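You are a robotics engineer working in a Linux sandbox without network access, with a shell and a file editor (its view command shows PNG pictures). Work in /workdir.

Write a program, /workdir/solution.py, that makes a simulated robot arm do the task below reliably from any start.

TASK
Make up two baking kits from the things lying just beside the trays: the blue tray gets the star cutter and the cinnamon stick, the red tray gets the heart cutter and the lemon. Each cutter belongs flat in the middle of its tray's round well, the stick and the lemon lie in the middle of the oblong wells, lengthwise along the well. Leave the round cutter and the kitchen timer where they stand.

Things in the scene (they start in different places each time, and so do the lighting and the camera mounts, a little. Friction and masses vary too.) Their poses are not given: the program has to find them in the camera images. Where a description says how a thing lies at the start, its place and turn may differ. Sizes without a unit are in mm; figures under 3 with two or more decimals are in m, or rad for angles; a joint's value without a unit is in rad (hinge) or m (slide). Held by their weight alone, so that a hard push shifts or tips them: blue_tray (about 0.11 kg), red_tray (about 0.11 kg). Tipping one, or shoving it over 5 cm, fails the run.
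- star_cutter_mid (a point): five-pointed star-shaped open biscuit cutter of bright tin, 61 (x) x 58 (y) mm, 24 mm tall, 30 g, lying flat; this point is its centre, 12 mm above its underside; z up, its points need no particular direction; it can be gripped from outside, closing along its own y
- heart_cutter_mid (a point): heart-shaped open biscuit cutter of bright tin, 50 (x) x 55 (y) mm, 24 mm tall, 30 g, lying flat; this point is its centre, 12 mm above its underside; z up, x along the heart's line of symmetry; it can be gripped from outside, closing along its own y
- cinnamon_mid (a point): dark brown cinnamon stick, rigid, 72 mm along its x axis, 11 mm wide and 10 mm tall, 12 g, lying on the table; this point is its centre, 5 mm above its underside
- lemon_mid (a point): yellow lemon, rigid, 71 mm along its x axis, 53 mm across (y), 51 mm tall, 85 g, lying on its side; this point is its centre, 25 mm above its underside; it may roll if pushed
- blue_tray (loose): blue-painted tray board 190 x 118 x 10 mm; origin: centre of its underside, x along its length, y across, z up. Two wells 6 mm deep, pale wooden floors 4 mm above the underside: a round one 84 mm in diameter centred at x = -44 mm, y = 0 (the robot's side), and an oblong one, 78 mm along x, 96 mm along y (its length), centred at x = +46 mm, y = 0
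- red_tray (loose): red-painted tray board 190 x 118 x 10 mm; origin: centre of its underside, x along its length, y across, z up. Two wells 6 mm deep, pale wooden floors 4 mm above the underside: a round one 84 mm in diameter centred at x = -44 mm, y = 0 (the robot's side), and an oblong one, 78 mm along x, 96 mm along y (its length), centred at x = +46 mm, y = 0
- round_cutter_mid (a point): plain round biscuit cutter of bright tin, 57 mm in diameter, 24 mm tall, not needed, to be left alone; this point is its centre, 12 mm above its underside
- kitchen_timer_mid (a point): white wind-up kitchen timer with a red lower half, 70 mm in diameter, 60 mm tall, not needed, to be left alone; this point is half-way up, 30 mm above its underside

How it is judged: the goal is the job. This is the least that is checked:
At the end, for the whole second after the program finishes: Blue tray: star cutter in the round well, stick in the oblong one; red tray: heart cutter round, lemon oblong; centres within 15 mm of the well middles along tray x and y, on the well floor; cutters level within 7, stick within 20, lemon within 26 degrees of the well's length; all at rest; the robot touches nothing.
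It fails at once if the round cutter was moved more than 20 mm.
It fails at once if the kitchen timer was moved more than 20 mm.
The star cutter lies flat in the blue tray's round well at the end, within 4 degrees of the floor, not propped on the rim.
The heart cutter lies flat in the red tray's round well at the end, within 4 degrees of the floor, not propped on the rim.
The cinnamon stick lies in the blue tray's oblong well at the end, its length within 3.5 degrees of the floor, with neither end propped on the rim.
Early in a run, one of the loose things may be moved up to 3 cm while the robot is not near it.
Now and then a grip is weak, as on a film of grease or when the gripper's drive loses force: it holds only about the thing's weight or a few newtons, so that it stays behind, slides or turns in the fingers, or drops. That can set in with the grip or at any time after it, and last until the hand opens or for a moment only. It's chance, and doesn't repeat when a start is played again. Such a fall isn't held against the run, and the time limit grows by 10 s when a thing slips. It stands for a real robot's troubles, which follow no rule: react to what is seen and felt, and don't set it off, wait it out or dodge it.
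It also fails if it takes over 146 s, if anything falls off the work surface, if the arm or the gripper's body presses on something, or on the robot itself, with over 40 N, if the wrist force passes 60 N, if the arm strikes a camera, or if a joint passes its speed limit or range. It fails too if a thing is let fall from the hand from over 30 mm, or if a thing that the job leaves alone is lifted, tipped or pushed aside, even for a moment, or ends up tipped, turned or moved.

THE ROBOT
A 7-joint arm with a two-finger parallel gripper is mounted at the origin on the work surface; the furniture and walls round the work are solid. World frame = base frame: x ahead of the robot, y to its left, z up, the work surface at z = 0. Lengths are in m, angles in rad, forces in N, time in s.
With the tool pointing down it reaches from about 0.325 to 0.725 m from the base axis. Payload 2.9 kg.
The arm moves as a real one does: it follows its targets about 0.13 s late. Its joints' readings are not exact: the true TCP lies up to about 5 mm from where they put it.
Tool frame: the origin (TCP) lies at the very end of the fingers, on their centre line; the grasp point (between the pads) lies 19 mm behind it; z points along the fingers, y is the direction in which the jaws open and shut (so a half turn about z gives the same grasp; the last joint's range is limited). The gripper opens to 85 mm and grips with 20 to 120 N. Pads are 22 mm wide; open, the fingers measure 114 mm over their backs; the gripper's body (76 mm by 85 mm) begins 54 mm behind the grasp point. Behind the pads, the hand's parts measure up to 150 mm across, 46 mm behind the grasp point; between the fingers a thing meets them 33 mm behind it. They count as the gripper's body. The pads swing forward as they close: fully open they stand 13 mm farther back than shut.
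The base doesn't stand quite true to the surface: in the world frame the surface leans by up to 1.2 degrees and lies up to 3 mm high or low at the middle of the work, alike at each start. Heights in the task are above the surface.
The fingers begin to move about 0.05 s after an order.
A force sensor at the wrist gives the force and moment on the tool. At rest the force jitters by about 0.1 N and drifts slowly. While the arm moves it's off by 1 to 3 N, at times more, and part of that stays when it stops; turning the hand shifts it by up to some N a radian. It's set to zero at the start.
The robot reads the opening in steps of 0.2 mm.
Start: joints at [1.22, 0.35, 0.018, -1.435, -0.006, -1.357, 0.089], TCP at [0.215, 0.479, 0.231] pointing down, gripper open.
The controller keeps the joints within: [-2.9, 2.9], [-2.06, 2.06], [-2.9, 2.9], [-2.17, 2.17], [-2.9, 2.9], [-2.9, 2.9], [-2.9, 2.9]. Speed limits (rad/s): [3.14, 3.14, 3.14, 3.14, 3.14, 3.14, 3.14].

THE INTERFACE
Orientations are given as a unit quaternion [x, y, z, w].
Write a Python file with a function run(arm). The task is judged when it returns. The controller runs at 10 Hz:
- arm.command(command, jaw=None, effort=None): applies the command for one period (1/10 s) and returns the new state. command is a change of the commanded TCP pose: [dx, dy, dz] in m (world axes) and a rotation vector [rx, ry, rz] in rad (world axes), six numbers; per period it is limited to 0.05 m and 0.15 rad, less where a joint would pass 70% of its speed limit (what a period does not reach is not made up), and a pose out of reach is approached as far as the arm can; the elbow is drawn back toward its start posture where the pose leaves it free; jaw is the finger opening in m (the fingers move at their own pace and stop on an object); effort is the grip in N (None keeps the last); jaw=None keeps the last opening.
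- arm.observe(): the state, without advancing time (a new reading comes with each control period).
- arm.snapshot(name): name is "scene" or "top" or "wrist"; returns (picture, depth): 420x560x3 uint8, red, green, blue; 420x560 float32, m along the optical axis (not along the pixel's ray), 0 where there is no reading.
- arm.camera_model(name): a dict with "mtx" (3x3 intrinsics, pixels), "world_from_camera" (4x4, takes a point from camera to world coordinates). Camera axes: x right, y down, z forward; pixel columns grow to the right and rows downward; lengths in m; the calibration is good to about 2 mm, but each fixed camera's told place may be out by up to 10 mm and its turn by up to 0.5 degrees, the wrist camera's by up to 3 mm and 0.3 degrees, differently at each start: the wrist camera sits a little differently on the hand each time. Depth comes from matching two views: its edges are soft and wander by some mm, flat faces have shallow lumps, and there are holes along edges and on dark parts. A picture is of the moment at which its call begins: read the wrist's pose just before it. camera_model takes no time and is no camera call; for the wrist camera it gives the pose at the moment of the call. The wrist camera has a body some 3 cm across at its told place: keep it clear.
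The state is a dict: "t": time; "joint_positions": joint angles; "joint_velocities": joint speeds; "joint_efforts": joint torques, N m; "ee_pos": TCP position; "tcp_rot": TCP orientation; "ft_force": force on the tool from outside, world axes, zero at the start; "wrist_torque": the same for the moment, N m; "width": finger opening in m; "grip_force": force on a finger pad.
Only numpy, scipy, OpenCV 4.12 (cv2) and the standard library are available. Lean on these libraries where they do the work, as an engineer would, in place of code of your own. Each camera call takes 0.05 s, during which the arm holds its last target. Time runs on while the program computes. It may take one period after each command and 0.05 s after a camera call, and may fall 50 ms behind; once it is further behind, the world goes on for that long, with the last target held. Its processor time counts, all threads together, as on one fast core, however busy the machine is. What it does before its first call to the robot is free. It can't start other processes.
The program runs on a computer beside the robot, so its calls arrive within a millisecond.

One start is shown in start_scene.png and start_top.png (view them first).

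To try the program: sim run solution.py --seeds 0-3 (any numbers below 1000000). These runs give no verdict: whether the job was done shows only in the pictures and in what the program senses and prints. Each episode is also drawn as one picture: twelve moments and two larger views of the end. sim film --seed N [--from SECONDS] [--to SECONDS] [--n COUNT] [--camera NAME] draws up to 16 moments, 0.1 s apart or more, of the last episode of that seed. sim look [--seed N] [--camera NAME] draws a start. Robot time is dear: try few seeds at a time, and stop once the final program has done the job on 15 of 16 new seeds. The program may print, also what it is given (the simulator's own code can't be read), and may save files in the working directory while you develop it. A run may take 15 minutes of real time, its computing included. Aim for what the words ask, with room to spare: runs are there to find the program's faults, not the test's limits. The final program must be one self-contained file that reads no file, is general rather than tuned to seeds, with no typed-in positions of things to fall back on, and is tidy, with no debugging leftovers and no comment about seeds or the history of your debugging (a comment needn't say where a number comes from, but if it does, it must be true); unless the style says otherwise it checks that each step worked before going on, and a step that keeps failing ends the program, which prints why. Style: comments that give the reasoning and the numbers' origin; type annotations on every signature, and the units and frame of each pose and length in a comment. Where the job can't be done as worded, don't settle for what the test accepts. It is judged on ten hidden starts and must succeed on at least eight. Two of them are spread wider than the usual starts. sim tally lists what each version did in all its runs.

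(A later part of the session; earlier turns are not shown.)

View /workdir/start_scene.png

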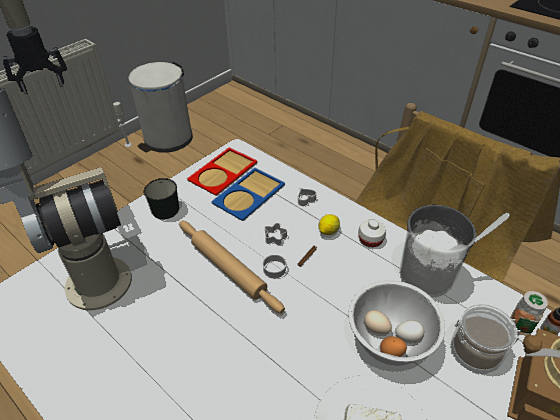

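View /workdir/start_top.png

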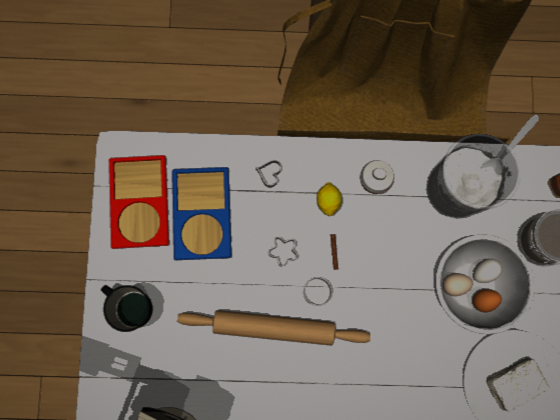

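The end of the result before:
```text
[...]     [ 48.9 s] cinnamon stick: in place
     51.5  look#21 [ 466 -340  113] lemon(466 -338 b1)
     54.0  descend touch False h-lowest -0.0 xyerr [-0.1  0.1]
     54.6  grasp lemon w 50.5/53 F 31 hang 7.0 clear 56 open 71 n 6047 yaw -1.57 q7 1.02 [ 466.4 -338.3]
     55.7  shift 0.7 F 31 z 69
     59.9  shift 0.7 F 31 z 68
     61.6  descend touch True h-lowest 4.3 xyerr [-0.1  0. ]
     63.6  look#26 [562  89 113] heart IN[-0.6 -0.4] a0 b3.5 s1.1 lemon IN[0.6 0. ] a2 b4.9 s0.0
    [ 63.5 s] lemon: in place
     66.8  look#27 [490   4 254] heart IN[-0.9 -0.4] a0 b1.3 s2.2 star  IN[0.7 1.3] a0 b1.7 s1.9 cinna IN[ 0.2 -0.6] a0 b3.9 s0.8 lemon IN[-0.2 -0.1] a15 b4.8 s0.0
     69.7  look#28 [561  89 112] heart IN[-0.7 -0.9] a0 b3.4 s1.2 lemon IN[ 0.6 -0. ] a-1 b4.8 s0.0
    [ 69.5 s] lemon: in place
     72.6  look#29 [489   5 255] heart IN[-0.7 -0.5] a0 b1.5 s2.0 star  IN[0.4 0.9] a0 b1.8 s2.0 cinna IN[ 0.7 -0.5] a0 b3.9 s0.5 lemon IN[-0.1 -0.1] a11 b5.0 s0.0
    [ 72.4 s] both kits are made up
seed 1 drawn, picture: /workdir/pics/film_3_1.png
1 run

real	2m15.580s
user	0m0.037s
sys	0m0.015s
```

View /workdir/pics/film_3_1.png

```bash
cd /workdir; ls -la d; wc solution.py; df -h . | tail -1
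```

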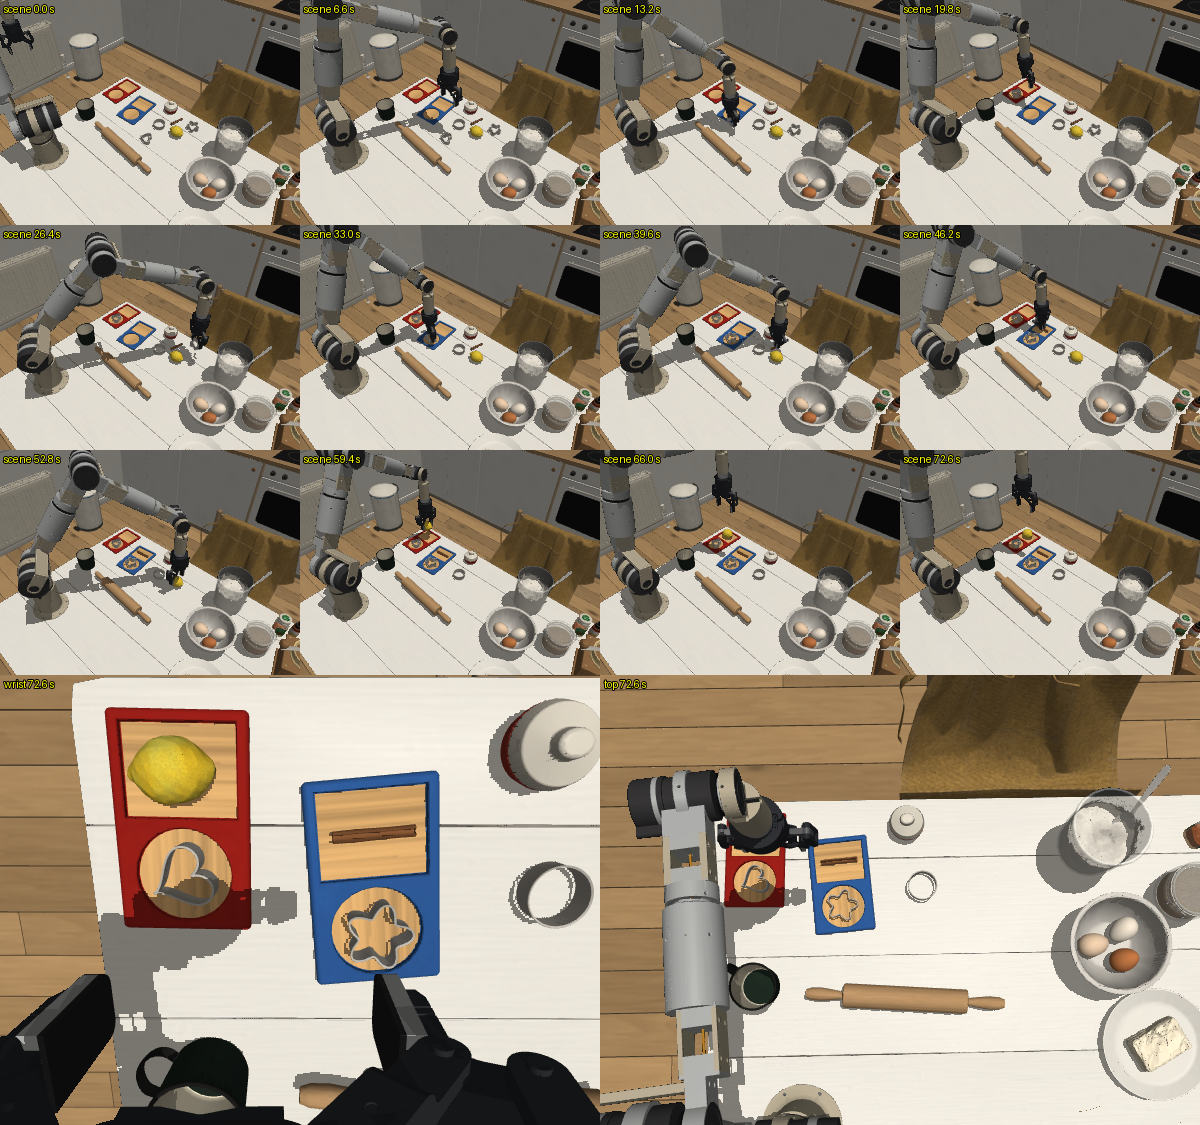

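```text
total 88068
drwxr-xr-x 2 agent agent     4096 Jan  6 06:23 .
drwxr-xr-x 4 agent agent     4096 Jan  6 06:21 ..
-rw-r--r-- 1 agent agent 67108864 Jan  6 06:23 356474.pkl
-rw-r--r-- 1 agent agent  4940546 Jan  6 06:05 e0.pkl
-rw-r--r-- 1 agent agent 18120650 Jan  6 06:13 e1.pkl
  946  6396 48814 solution.py
/dev/vda        252G  1.8G   80G   3% /
```

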